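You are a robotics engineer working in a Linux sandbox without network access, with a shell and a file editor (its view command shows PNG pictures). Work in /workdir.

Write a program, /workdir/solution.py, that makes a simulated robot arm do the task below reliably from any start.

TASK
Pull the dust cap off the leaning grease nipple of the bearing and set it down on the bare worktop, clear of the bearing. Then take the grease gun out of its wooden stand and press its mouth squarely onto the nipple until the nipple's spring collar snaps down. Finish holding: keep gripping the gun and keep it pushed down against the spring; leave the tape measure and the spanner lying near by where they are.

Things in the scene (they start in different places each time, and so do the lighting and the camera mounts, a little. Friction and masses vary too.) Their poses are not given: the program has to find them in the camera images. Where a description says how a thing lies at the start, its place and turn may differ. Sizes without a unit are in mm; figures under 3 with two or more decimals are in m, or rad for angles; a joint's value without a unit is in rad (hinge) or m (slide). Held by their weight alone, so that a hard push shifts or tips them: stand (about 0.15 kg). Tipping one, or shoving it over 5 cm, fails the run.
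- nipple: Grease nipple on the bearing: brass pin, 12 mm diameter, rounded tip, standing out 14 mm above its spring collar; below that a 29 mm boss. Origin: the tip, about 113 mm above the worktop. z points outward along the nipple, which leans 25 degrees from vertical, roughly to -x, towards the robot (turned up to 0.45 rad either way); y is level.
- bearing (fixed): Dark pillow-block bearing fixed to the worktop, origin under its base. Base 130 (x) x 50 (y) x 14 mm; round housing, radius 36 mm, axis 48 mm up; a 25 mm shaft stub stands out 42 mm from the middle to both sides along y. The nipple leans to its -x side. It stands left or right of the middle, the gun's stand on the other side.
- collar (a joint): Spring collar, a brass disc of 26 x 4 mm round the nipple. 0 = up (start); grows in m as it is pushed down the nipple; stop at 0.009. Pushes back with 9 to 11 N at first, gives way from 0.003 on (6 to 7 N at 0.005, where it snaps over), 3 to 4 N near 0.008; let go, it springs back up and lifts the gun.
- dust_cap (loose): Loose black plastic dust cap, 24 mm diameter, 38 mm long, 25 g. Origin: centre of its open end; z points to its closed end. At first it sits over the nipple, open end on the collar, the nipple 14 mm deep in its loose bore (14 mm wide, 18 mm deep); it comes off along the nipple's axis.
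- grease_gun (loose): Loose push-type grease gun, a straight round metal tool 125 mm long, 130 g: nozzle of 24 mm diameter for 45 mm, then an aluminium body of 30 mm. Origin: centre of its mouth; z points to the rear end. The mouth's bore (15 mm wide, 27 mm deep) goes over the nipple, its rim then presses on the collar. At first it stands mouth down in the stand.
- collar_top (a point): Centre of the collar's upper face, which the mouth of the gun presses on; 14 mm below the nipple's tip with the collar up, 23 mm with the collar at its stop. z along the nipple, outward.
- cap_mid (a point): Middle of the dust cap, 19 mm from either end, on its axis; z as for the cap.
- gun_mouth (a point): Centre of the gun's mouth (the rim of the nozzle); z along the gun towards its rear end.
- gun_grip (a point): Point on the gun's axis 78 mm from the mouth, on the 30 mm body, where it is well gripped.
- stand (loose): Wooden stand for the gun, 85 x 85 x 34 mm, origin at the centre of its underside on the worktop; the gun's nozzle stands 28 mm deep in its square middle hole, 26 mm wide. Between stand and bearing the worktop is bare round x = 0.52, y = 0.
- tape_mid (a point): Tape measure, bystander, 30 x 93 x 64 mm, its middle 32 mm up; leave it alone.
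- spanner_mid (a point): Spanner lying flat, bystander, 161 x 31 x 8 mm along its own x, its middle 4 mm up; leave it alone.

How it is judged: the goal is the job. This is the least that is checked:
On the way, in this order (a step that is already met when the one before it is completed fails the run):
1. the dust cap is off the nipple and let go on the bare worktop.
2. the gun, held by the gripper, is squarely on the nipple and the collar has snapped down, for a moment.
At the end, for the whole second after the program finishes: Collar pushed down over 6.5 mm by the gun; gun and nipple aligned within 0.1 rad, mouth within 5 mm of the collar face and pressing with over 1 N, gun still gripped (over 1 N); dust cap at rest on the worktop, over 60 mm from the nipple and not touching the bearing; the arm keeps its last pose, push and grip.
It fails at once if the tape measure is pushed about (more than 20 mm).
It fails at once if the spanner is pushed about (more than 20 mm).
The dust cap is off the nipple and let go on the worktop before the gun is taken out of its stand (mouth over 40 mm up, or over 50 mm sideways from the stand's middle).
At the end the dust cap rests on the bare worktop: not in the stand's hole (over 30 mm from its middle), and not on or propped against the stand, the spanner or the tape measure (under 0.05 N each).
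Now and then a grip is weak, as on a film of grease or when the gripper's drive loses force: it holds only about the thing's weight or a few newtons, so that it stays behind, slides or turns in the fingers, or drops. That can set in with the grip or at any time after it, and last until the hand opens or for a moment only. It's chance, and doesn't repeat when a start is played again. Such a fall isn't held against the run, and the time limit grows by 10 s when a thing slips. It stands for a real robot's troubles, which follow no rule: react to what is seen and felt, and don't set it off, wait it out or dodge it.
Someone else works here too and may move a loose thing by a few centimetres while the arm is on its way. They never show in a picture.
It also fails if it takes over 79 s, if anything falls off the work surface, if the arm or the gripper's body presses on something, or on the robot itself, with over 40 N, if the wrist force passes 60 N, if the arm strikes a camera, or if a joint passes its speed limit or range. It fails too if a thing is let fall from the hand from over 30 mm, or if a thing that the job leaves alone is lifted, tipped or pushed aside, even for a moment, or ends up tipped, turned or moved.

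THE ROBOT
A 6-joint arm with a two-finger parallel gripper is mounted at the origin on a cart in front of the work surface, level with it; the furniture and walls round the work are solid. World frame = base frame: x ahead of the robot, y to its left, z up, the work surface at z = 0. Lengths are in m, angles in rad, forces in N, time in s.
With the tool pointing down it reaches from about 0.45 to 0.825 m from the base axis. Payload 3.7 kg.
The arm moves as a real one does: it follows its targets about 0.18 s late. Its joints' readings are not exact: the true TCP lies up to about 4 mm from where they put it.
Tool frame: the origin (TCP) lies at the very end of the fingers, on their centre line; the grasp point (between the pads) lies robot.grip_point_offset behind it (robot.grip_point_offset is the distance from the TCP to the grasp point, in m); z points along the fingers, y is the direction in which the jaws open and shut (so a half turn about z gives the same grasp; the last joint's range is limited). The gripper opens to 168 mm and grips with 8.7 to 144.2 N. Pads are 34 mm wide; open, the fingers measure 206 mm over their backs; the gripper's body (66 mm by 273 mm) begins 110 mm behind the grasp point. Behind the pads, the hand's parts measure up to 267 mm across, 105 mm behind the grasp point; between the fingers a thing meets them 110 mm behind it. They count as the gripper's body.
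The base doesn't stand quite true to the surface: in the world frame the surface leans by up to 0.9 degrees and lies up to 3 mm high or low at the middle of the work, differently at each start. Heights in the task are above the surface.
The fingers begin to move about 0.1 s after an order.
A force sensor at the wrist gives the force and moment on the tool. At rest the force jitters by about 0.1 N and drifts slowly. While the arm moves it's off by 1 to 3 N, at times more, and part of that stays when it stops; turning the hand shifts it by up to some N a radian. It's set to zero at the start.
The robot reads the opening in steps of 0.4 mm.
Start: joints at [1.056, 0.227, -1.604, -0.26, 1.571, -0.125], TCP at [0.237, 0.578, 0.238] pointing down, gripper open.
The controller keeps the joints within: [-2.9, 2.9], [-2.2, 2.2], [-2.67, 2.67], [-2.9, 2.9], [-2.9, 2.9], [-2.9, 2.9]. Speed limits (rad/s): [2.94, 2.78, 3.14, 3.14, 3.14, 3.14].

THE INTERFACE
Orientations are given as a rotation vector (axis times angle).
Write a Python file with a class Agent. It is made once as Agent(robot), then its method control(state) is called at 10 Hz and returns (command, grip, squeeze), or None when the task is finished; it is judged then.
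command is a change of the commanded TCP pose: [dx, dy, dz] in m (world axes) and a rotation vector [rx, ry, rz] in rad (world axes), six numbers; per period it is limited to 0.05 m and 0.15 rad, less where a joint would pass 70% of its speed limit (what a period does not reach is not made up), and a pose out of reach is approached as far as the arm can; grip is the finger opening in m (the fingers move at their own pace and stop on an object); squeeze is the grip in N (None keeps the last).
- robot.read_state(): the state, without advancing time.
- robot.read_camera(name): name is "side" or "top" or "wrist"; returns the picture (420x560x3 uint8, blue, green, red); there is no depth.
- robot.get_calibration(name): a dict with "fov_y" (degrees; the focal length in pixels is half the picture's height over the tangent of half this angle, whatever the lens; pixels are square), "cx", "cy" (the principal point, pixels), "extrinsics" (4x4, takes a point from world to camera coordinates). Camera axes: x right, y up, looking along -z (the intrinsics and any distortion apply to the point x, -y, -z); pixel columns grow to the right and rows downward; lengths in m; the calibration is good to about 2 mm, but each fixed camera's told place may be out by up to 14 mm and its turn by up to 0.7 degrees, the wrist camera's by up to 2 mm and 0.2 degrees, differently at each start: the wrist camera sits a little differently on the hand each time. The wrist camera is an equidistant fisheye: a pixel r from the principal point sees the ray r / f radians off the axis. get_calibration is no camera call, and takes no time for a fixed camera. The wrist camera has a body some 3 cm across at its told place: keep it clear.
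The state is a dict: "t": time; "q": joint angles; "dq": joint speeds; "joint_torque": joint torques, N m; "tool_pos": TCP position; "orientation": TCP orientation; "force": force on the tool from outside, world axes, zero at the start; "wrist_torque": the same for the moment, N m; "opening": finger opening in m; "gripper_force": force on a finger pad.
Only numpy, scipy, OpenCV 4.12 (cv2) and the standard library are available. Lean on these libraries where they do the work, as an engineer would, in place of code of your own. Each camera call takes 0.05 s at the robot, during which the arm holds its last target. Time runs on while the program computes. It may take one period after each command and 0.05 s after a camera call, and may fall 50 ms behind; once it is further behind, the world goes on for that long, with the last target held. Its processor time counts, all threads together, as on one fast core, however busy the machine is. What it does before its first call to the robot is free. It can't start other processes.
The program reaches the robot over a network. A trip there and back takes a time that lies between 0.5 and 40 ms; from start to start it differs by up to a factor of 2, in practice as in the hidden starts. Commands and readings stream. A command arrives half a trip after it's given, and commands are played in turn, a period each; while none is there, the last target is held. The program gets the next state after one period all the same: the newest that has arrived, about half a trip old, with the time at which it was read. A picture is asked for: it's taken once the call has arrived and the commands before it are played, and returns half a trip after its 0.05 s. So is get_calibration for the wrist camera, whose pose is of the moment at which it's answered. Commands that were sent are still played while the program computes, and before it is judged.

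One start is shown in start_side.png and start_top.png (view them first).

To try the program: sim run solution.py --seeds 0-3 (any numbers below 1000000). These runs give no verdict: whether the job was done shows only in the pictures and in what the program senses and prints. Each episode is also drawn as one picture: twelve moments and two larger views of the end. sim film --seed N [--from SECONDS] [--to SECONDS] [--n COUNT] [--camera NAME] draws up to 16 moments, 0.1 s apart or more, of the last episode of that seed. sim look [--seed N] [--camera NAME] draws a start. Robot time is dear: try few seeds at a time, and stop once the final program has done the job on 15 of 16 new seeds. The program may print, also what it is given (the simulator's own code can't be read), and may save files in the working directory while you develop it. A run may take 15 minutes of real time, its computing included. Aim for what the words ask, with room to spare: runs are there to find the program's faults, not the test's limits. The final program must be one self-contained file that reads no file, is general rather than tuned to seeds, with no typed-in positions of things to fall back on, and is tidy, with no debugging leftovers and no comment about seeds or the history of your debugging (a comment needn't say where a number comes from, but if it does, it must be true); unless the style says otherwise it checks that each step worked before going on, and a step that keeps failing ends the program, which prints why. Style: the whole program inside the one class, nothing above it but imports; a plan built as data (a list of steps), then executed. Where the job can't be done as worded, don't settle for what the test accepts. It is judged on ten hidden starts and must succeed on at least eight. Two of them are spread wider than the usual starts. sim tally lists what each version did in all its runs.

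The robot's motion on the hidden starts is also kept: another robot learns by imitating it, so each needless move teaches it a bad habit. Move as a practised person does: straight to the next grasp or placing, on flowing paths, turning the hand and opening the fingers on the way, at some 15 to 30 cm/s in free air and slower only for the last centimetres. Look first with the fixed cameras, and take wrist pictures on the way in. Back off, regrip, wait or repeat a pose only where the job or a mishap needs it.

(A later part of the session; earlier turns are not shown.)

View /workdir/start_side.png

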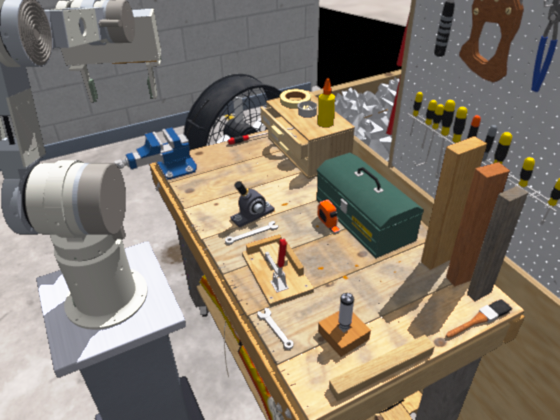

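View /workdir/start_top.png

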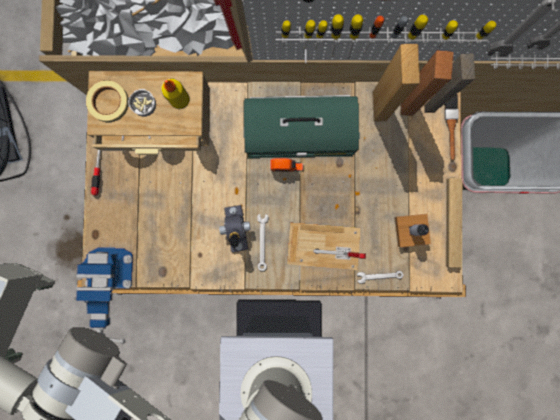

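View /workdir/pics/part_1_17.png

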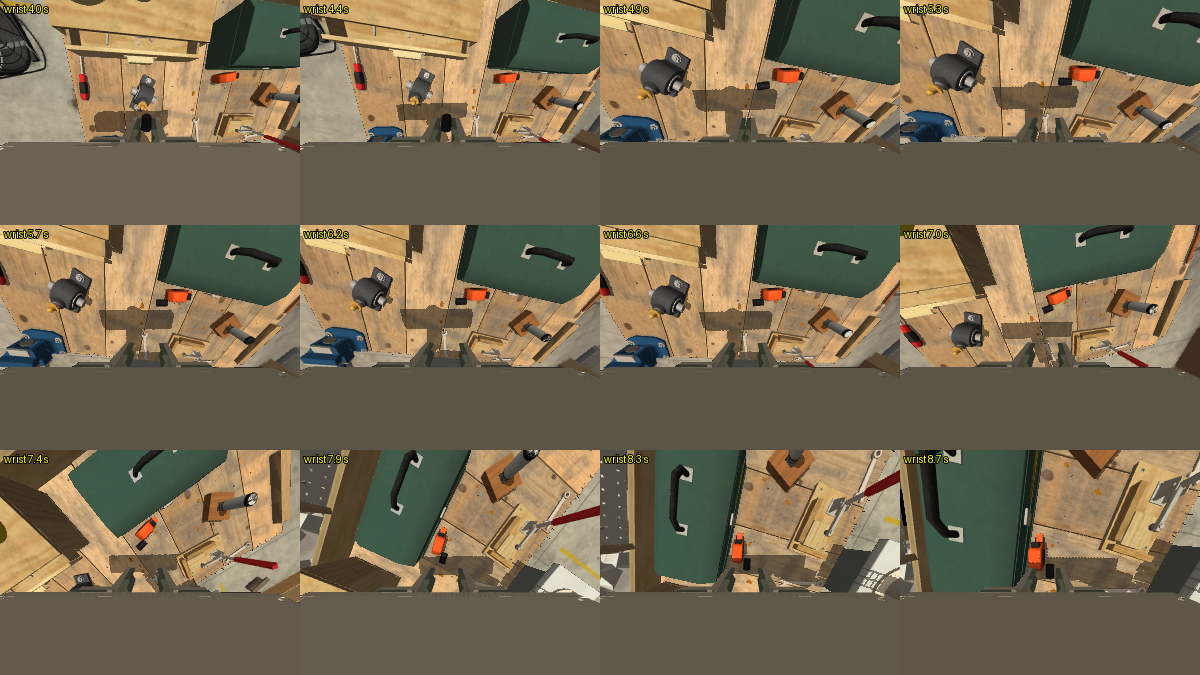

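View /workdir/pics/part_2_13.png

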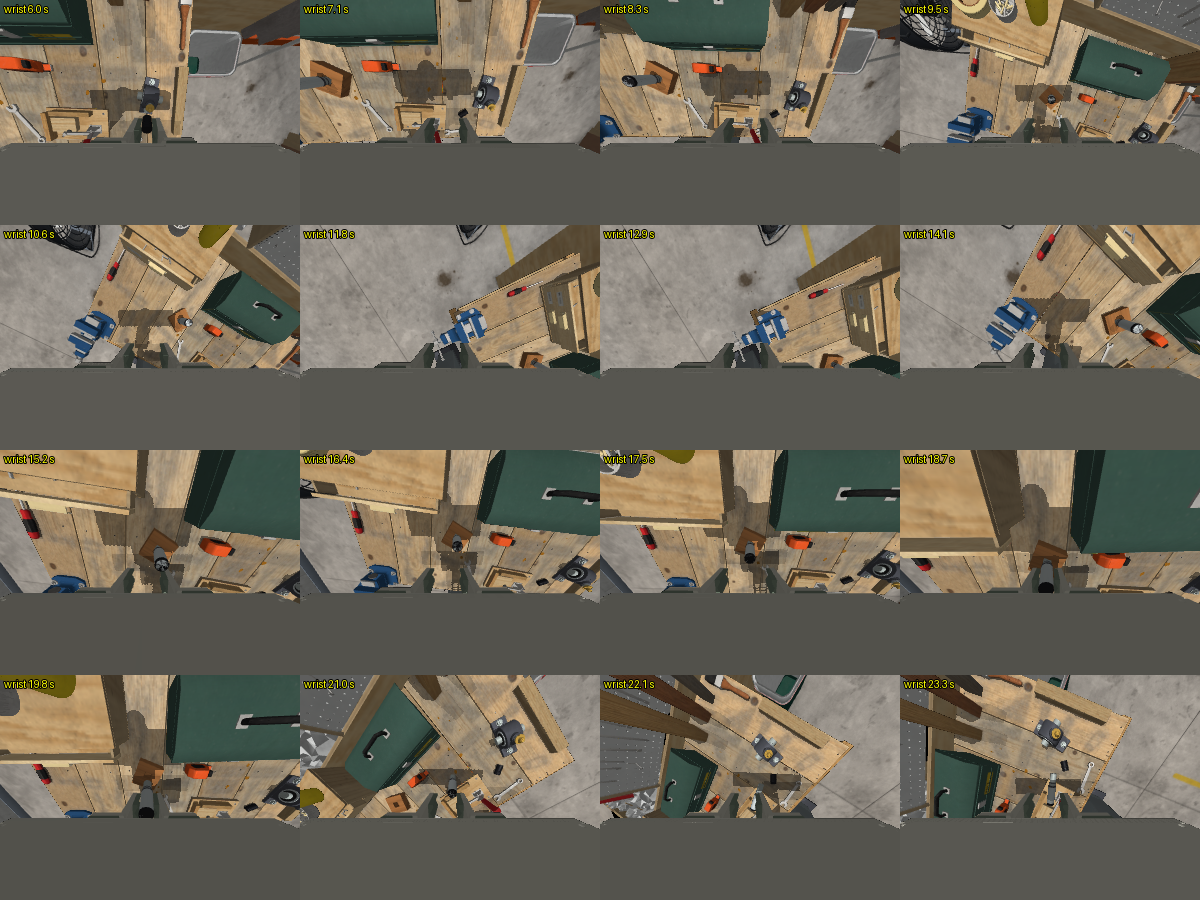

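```bash
cd /workdir && sed -n 262,280p solution.py; echo ......; sed -n 746,830p solution.py; cat dev.py mk.sh; cat dev_a.py | tail -50; sim tally | tail -30
```

```bash
cd /workdir && cat show.py summ.py; ls d; ls pics | tail -20
```

```text
            if not self.over_stand(gun):
                return "carry the gun"
            back = self.place_of(self.in_stand)[:3, 3] + self.UP * 0.005 - gun[:3, 3]
            if back[2] < -0.002:
                self.set_path([self.shifted(self.target, back * [1, 1, 0])], [self.shifted(self.target, back)])
                yield from self.follow()
            yield from self.let_go()
            return "grip the gun"
        self.grip = self.gun["opening"]
        yield from self.hunt(self.gun)
        return "grip the gun"

    def recover_press(self):
        """Grips afresh if the gun has slid with its mouth on the collar; otherwise lines it up again."""
        if self.held is None:
            return (yield from self.recover_gun())
        yield self.command(self.target)
        slip = self.track_held(self.wrist_view())
        seat = self.seat()
......
        view["smear"] = np.outer(np.r_[smear, 0, 0, 0], np.r_[smear, 0, 0, 0])  # from the moment's uncertainty
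        view["hidden"] = np.zeros(view["grey"].shape, np.uint8)
        view["hidden"][round(view["centre"][1]) + 110:] = 1
        finger = self.finger + [0, self.state["opening"] / 2, 0]
        for solid in self.palm + [finger, finger * [1, -1, 1]]:
            self.paint(view, view["hidden"], solid)
        view["from_world"] = view["from_world"] @ np.linalg.inv(view["tool"])
        return view

    @staticmethod
    def pixels(view, points):
        seen = points @ view["from_world"][:3, :3].T + view["from_world"][:3, 3]
        off_axis = np.hypot(seen[:, 0], seen[:, 1]) + 1e-12
        scale = np.arctan2(off_axis, seen[:, 2]) / off_axis if view["fisheye"] else 1 / seen[:, 2]
        return view["centre"] + view["focal"] * scale[:, None] * seen[:, :2]

    @staticmethod
    def on_level(view, pixel, height):
        """The point at that height which the pixel sees."""
        ray = (pixel - view["centre"]) / view["focal"]
        angle = np.linalg.norm(ray) + 1e-12
        camera = np.linalg.inv(view["from_world"])
        ray = camera[:3, :3] @ np.r_[ray, angle / np.tan(angle) if view["fisheye"] else 1]
        return camera[:3, 3] + ray * (height - camera[2, 3]) / ray[2]

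    def paint(self, view, canvas, solid, origin=(0, 0), value=1):
        outline = cv2.convexHull(np.rint(16 * (self.pixels(view, solid) - origin)).astype(np.int32))
        cv2.fillConvexPoly(canvas, outline, value, shift=4)

    @staticmethod
    def sample(image, pixels, outside=None):
        border = cv2.BORDER_REPLICATE if outside is None else cv2.BORDER_CONSTANT
        grid = pixels.reshape(len(pixels), -1, 2).astype(np.float32)
        values = cv2.remap(image, grid, None, cv2.INTER_LINEAR, borderMode=border, borderValue=outside or 0)
        return values.reshape(pixels.shape[:-1])

    def bench_maps(self, view, height):
        """The colour maps laid out on the worktop's grid, less the bare wood's values."""
        cells = np.moveaxis(np.indices(self.MAP_SHAPE), 0, -1).reshape(-1, 2) * self.CELL + self.MAP_CORNER
        pixels = self.pixels(view, np.c_[cells, np.full(len(cells), height)]).reshape(*self.MAP_SHAPE, 2)
        seen = np.ones(self.MAP_SHAPE, bool)
        if view["hidden"] is not None:
            seen = self.sample(view["hidden"], pixels, outside=1) == 0
        maps = {colour: self.sample(view[colour], pixels) for colour in ("grey", "red", "dark")}
        wood = seen & (maps["grey"] < np.percentile(maps["grey"][seen], 60))
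        return {colour: (values - np.median(values[wood])) * seen for colour, values in maps.items()}

    def map_clutter(self):
        """Aligns the first top picture on the bearing, and maps what is not bare wood in it."""
        self.top_error = self.bearing_from_above - self.bearing["pose"][:3, 3]
        if self.stand["seen_from"] is None:
            self.stand["pose"] = self.shifted(self.stand_from_above, -self.top_error * [1, 1, 0])
        overview = dict(self.overview, from_world=self.overview["from_world"] @ self.pose(self.top_error))
        maps = self.bench_maps(overview, 0.01)
        self.grey_at_start = maps["grey"] > 0.75
        clutter = self.grey_at_start | (maps["red"] > 2.2)
        self.room = self.CELL * cv2.distanceTransform((~clutter).astype(np.uint8), cv2.DIST_L2, 5)
        _, _, blobs, _ = cv2.connectedComponentsWithStats((maps["red"] > 2.2).astype(np.uint8))
        self.tape_box = np.array([[np.r_[self.MAP_CORNER + self.CELL * np.array([row, column]), 0],
                                   np.r_[self.MAP_CORNER + self.CELL * np.array([row + rows, column + columns]), 0.066]]
                                  for column, row, columns, rows, area in blobs[1:] if area > 100]).reshape(-1, 2, 3)

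    def room_at(self, points):
        """Least distance from the points to anything that is not bare wood."""
        return self.sample(self.room, ((points[:, :2] - self.MAP_CORNER) / self.CELL)[:, ::-1], outside=0).min()

    @staticmethod
    def estimate(pose, place, tilt, turn, height=None):
        """A pose with the covariance of its shift and turn along the world's axes."""
        spread = np.array([place, place, height or place, tilt, tilt, turn])
        return {"pose": pose, "covariance": np.diag(spread ** 2), "seen_from": None}

    def find_on_bench(self, view, model):
        """Searches the whole work area of a top picture; gives an estimate or None."""
        yaws = np.linspace(-0.6, 0.6, 5)
        matches = [self.match(view, model, [self.pose([0.53, y, 0], [0, 0, yaw]) for yaw in yaws], 0.18)
                   for y in (-0.33, 0, 0.33)]
        for _, pose in sorted(matches, key=lambda match: -match[0])[:2]:
            pose, _, support = self.fit(view, model, self.estimate(pose, 0.01, 1e-4, 0.2, 1e-4), (5, 3, 2))
            if support[-1] > 0.6:
                return self.estimate(pose, 0.015, 0.008, 0.06, 0.005)
        return None

    def seen_in_stand(self, view):
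        if view["fisheye"]:
import numpy as np, pickle, os, time, traceback
ns={};exec(compile(open('/workdir/solution.py').read(),'solution.py','exec'),ns);Base=ns['Agent']
np.set_printoptions(precision=1,suppress=True,linewidth=160)
class Rob:
    def __init__(s,r): s.r=r;s.grip_point_offset=r.grip_point_offset;s.ims=[]
    def read_camera(s,n): im=s.r.read_camera(n);s.ims.append(im);return im
    def read_state(s): return s.r.read_state()
    def get_calibration(s,n): return s.r.get_calibration(n)
class Agent(Base):
    def __init__(s,r):
        s.views=[];s.fits=[];s.log=[];s.marks=[]
        super().__init__(Rob(r))
        def wrap(n,f):
            def g():
                s.marks.append((n,s.state['t']));return (yield from f())
            return g
        s.plan=[(p[0],wrap(p[0],p[1]))+tuple(p[2:]) for p in s.plan]
    def view(s,n,E):
        v=super().view(n,E);v['id']=len(s.robot.ims)-1;s.views.append((v,s.state['t'],s.state['opening']));return v
    def fit(s,v,m,prior,reaches,*a):
        o=super().fit(v,m,prior,reaches,*a)
        s.fits.append(dict(view=v['id'],E=v['from_world'].copy(),hidden=v['hidden'],model=m,name=next((k for k,x in vars(s).items() if x is m),'?'),prior=dict(prior),out=o,t=s.state['t']));return o
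    def control(s,st):
        t=time.process_time()
        try: c=super().control(st)
        except Exception: traceback.print_exc();print(traceback.format_exc());c=None
        c=s.tamper(c)
        s.log.append((st,s.target.copy(),c,time.process_time()-t,None if s.held is None else s.held.copy()))
        if c is None:
            k=len([f for f in os.listdir('/workdir/d') if f.startswith('r')])
            vs=[({a:b for a,b in v.items() if a not in('grey','red','dark','brass','light','brown')},t,o) for v,t,o in s.views]
            pickle.dump(dict(ims=s.robot.ims,views=vs,fits=s.fits,log=s.log,marks=s.marks,mount=s.mount,cal=s.calibration),open(f'/workdir/d/r{k}.pkl','wb'))
            print('log',k,[(n,round(t,1)) for n,t in s.marks],'max cpu',round(max(l[3] for l in s.log[:-1]),2))
        return c
    def tamper(s,c): return c
mk () 
{ 
    cat dev.py > dev_$1.py;
    cat >> dev_$1.py <<E
    F=$2
    done=set()
    def tamper(s,c):
        if c is None: return c
        n,t0=s.marks[-1];dt=s.state['t']-t0;first=sum(m[0]==n for m in s.marks)==1;g=c[1]
        if n=='set the cap down' and first:
            if 'capstay' in s.F and dt<.75: g=.026
            if 'capdrop' in s.F and s.F['capdrop']<dt<s.F['capdrop']+.25: g=.04
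        if n=='carry the gun' and first and 'gundrop' in s.F and s.F['gundrop']<dt<s.F['gundrop']+.3 and s.held is not None: g=.045
        if 'press' in s.F and 'p' not in s.done:
            if n=='press the gun' and dt>s.F['press']: s.done.add('on')
            if 'on' in s.done:
                if g>.03: s.done.add('p')
                else: g=.02985
        return c[0],g,c[2]
E

}
import numpy as np, pickle, os, time, traceback
ns={};exec(compile(open('/workdir/solution.py').read(),'solution.py','exec'),ns);Base=ns['Agent']
np.set_printoptions(precision=1,suppress=True,linewidth=160)
class Rob:
    def __init__(s,r): s.r=r;s.grip_point_offset=r.grip_point_offset;s.ims=[]
    def read_camera(s,n): im=s.r.read_camera(n);s.ims.append(im);return im
    def read_state(s): return s.r.read_state()
    def get_calibration(s,n): return s.r.get_calibration(n)
class Agent(Base):
    def __init__(s,r):
        s.views=[];s.fits=[];s.log=[];s.marks=[]
        super().__init__(Rob(r))
        def wrap(n,f):
            def g():
                s.marks.append((n,s.state['t']));return (yield from f())
            return g
        s.plan=[(p[0],wrap(p[0],p[1]))+tuple(p[2:]) for p in s.plan]
    def view(s,n,E):
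        v=super().view(n,E);v['id']=len(s.robot.ims)-1;s.views.append((v,s.state['t'],s.state['opening']));return v
    def fit(s,v,m,prior,reaches,*a):
        o=super().fit(v,m,prior,reaches,*a)
        s.fits.append(dict(view=v['id'],E=v['from_world'].copy(),hidden=v['hidden'],model=m,name=next((k for k,x in vars(s).items() if x is m),'?'),prior=dict(prior),out=o,t=s.state['t']));return o
    def control(s,st):
        t=time.process_time()
        try: c=super().control(st)
        except Exception: traceback.print_exc();print(traceback.format_exc());c=None
        c=s.tamper(c)
        s.log.append((st,s.target.copy(),c,time.process_time()-t,None if s.held is None else s.held.copy()))
        if c is None:
            k=len([f for f in os.listdir('/workdir/d') if f.startswith('r')])
            vs=[({a:b for a,b in v.items() if a not in('grey','red','dark','brass','light','brown')},t,o) for v,t,o in s.views]
            pickle.dump(dict(ims=s.robot.ims,views=vs,fits=s.fits,log=s.log,marks=s.marks,mount=s.mount,cal=s.calibration),open(f'/workdir/d/r{k}.pkl','wb'))
            print('log',k,[(n,round(t,1)) for n,t in s.marks],'max cpu',round(max(l[3] for l in s.log[:-1]),2))
        return c
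    def tamper(s,c): return c
    F=dict(capdrop=0.75,gundrop=1.7)
    done=set()
    def tamper(s,c):
        if c is None: return c
        n,t0=s.marks[-1];dt=s.state['t']-t0;first=sum(m[0]==n for m in s.marks)==1;g=c[1]
        if n=='set the cap down' and first:
            if 'capstay' in s.F and dt<.75: g=.026
            if 'capdrop' in s.F and s.F['capdrop']<dt<s.F['capdrop']+.25: g=.04
        if n=='carry the gun' and first and 'gundrop' in s.F and s.F['gundrop']<dt<s.F['gundrop']+.3 and s.held is not None: g=.045
        if 'press' in s.F and 'p' not in s.done:
            if n=='press the gun' and dt>s.F['press']: s.done.add('on')
            if 'on' in s.done:
                if g>.03: s.done.add('p')
                else: g=.02985
        return c[0],g,c[2]
versions 1-1: 1 runs
version 2, probe1.py: 1 runs, on seeds 0; peak wrist force 4 N, highest fall 0 mm, largest shift of a thing to be left alone 0 mm
version 3, dev.py: 3 runs, on seeds 0-2; peak wrist force 44 N, highest fall 1 mm, largest shift of a thing to be left alone 1 mm
version 4, dev.py: 3 runs, on seeds 2-4; peak wrist force 29 N, highest fall 2 mm, largest shift of a thing to be left alone 0 mm
version 5, dev_a.py: 1 runs, on seeds 5; peak wrist force 28 N, highest fall 0 mm, largest shift of a thing to be left alone 1 mm
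version 6, dev_b.py: 1 runs, on seeds 6; peak wrist force 9 N, highest fall 594 mm, largest shift of a thing to be left alone 4 mm
version 7, dev_b.py: 1 runs, on seeds 7; peak wrist force 12 N, highest fall 103 mm, largest shift of a thing to be left alone 0 mm
version 8, dev_a.py: 1 runs, on seeds 8; peak wrist force 26 N, highest fall 0 mm, largest shift of a thing to be left alone 1 mm
version 9, dev_c.py: 1 runs, on seeds 9; peak wrist force 32 N, highest fall 0 mm, largest shift of a thing to be left alone 0 mm
version 10, dev_c.py: 3 runs, on seeds 9-11; peak wrist force 20 N, highest fall 0 mm, largest shift of a thing to be left alone 1 mm
version 11, dev.py: 6 runs, on seeds 27-32; peak wrist force 30 N, highest fall 0 mm, largest shift of a thing to be left alone 2 mm
version 12, dev_a.py: 2 runs, on seeds 12-13; peak wrist force 65 N, highest fall 113 mm, largest shift of a thing to be left alone 23 mm
version 13, dev_b.py: 2 runs, on seeds 16-17; peak wrist force 63 N, highest fall 121 mm, largest shift of a thing to be left alone 6 mm
The program as it stands hasn't run.
```

```text
from u import *
import sys
from solution import Agent
class R: grip_point_offset=.0115
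a=Agent(R())
def load(k): return pickle.load(open(f'd/r{k}.pkl','rb'))
if __name__=='__main__':
  d=load(sys.argv[1]);out=[];lo=int(sys.argv[2]) if len(sys.argv)>2 else 1;hi=int(sys.argv[3]) if len(sys.argv)>3 else 99
  for i,(v,t,o) in enumerate(d['views']):
    if not lo<=i<=hi: continue
    fs=[f for f in d['fits'] if f['view']==i];c=np.array([285,205.]);pts=[]
    g=[f for f in fs if f['name'] in('held_model','gun_model','cap_model')]
    if len(g)>2: b=max(g[1:],key=lambda f:np.nan_to_num(f['out'][2],nan=.6).mean());fs=[f for f in fs if f is g[0] or f is b or not any(f is x for x in g)]
    for f in fs:
        w=dict(v,from_world=f['E'],hidden=f['hidden']);T=f['out'][0]
        px=np.concatenate([l[1] for l in a.outline(w,f['model'],T)])
        print(i,round(t,1),f['name'],(T[:3,3]*1e3).round(1),T[:3,2].round(3),'col',((T@a.collar_on_bearing)[:3,3]*1e3).round(1) if f['name'] in('capped_model','bare_model') else '',f['out'][2].round(2),(np.sqrt(np.diag(f['out'][1]))[:3]*1e3).round(1))
        if len(px):c=px.mean(0).round();pts.append(px)
    W=80;S=2.5
    im=cv2.resize(cv2.getRectSubPix(d['ims'][i],(2*W,2*W),tuple(c-.5)),None,fx=S,fy=S,interpolation=cv2.INTER_CUBIC);im=(255*(im/255)**.7).astype('uint8')
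    if v['hidden'] is not None:
        h=cv2.resize(cv2.getRectSubPix(v['hidden']*255,(2*W,2*W),tuple(c-.5)),None,fx=S,fy=S);im[cv2.Canny(h,50,100)>0]=(255,0,255)
    for j,px in enumerate(pts):
        for p in px: cv2.circle(im,tuple(((p-c+W+.5)*S-.5).round().astype(int)),1,[(0,255,0),(0,255,255),(255,255,0)][j%3],-1)
    cv2.putText(im,f'{i} {t:.1f}',(5,20),0,.6,(0,0,255),2);out.append(im)
  out+=[out[0]*0]*(-len(out)%4)
  cv2.imwrite('a.png',np.vstack([np.hstack(out[i:i+4]) for i in range(0,len(out),4)]))
from show import *
for k in range(int(sys.argv[1]),int(sys.argv[2])):
    d=load(k);L=d['log'];fs=[f for f in d['fits'] if f['name']=='bare_model']
    tp=[t for n,t in d['marks'] if n.startswith('press')]
    if not tp: print(k,'no press');continue
    C=fs[-1]['out'][0]@a.collar_on_bearing;Ci=np.linalg.inv(C);rows=[(st,h) for st,T,c,cpu,h in L if st['t']>=tp[0] and h is not None];F0=rows[0][0]['force']
    H=np.array([(Ci@a.pose(st['tool_pos'],st['orientation'])@h)[2,3] for st,h in rows])*1e3;F=np.array([Ci[:3,:3]@(st['force']-F0) for st,h in rows]);i=np.argmax(F[:,2]>3.5)
    st,h=rows[-1];G=Ci@a.pose(st['tool_pos'],st['orientation'])@h
    gf=[(round(s['t'],1),round(s['gripper_force'],1)) for (s,_,c,_,hh),(p,*_) in zip(L[1:],L) if c is not None and hh is not None and s['gripper_force']<.7*c[2]<=p['gripper_force']]
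    Fall=np.array([np.linalg.norm(l[0]['force']) for l in L]);tt=np.array([l[0]['t'] for l in L]);pre=tt<tp[0]
    sf=[f['out'][0][:2,3] for f in d['fits'] if f['name']=='stand_model' and f['view']>0 and f['out'][2].min()>.5]
    print(k,'b',C[:2,3].round(2),f'touch {H[i]:.1f} end {H[-2]:.1f} F {F[-1,2]:.1f} side-before {np.linalg.norm(F[:max(i,1),:2],axis=1).max():.1f} ang {np.arccos(G[2,2]):.3f} slant {np.degrees(np.arcsin(-h[0,2])):.0f} psi {np.arctan2(G[1,0],G[0,0]):.1f} preF {Fall[pre].max():.0f}@{tt[pre][Fall[pre].argmax()]:.1f} q3 {min(l[0]["q"][2] for l in L):.2f} standmove {np.linalg.norm(sf[-1]-sf[0])*1e3:.0f}','weak',[(float(a),float(b)) for a,b in gf])
p1.pkl
r0.pkl
r1.pkl
r10.pkl
r11.pkl
r12.pkl
r13.pkl
r14.pkl
r15.pkl
r16.pkl
r17.pkl
r18.pkl
r19.pkl
r2.pkl
r20.pkl
r21.pkl
r3.pkl
r4.pkl
r5.pkl
r6.pkl
r7.pkl
r8.pkl
r9.pkl
s0_0.pkl
film_22_28.png
film_22_29.png
film_22_30.png
film_22_31.png
film_22_32.png
film_24_12.png
film_24_13.png
film_26_16.png
film_26_17.png
film_2_0.png
film_3_0.png
film_5_1.png
film_5_2.png
film_8_2.png
film_8_3.png
film_8_4.png
film_9_5.png
part_0_9.png
part_1_17.png
part_2_13.png
```

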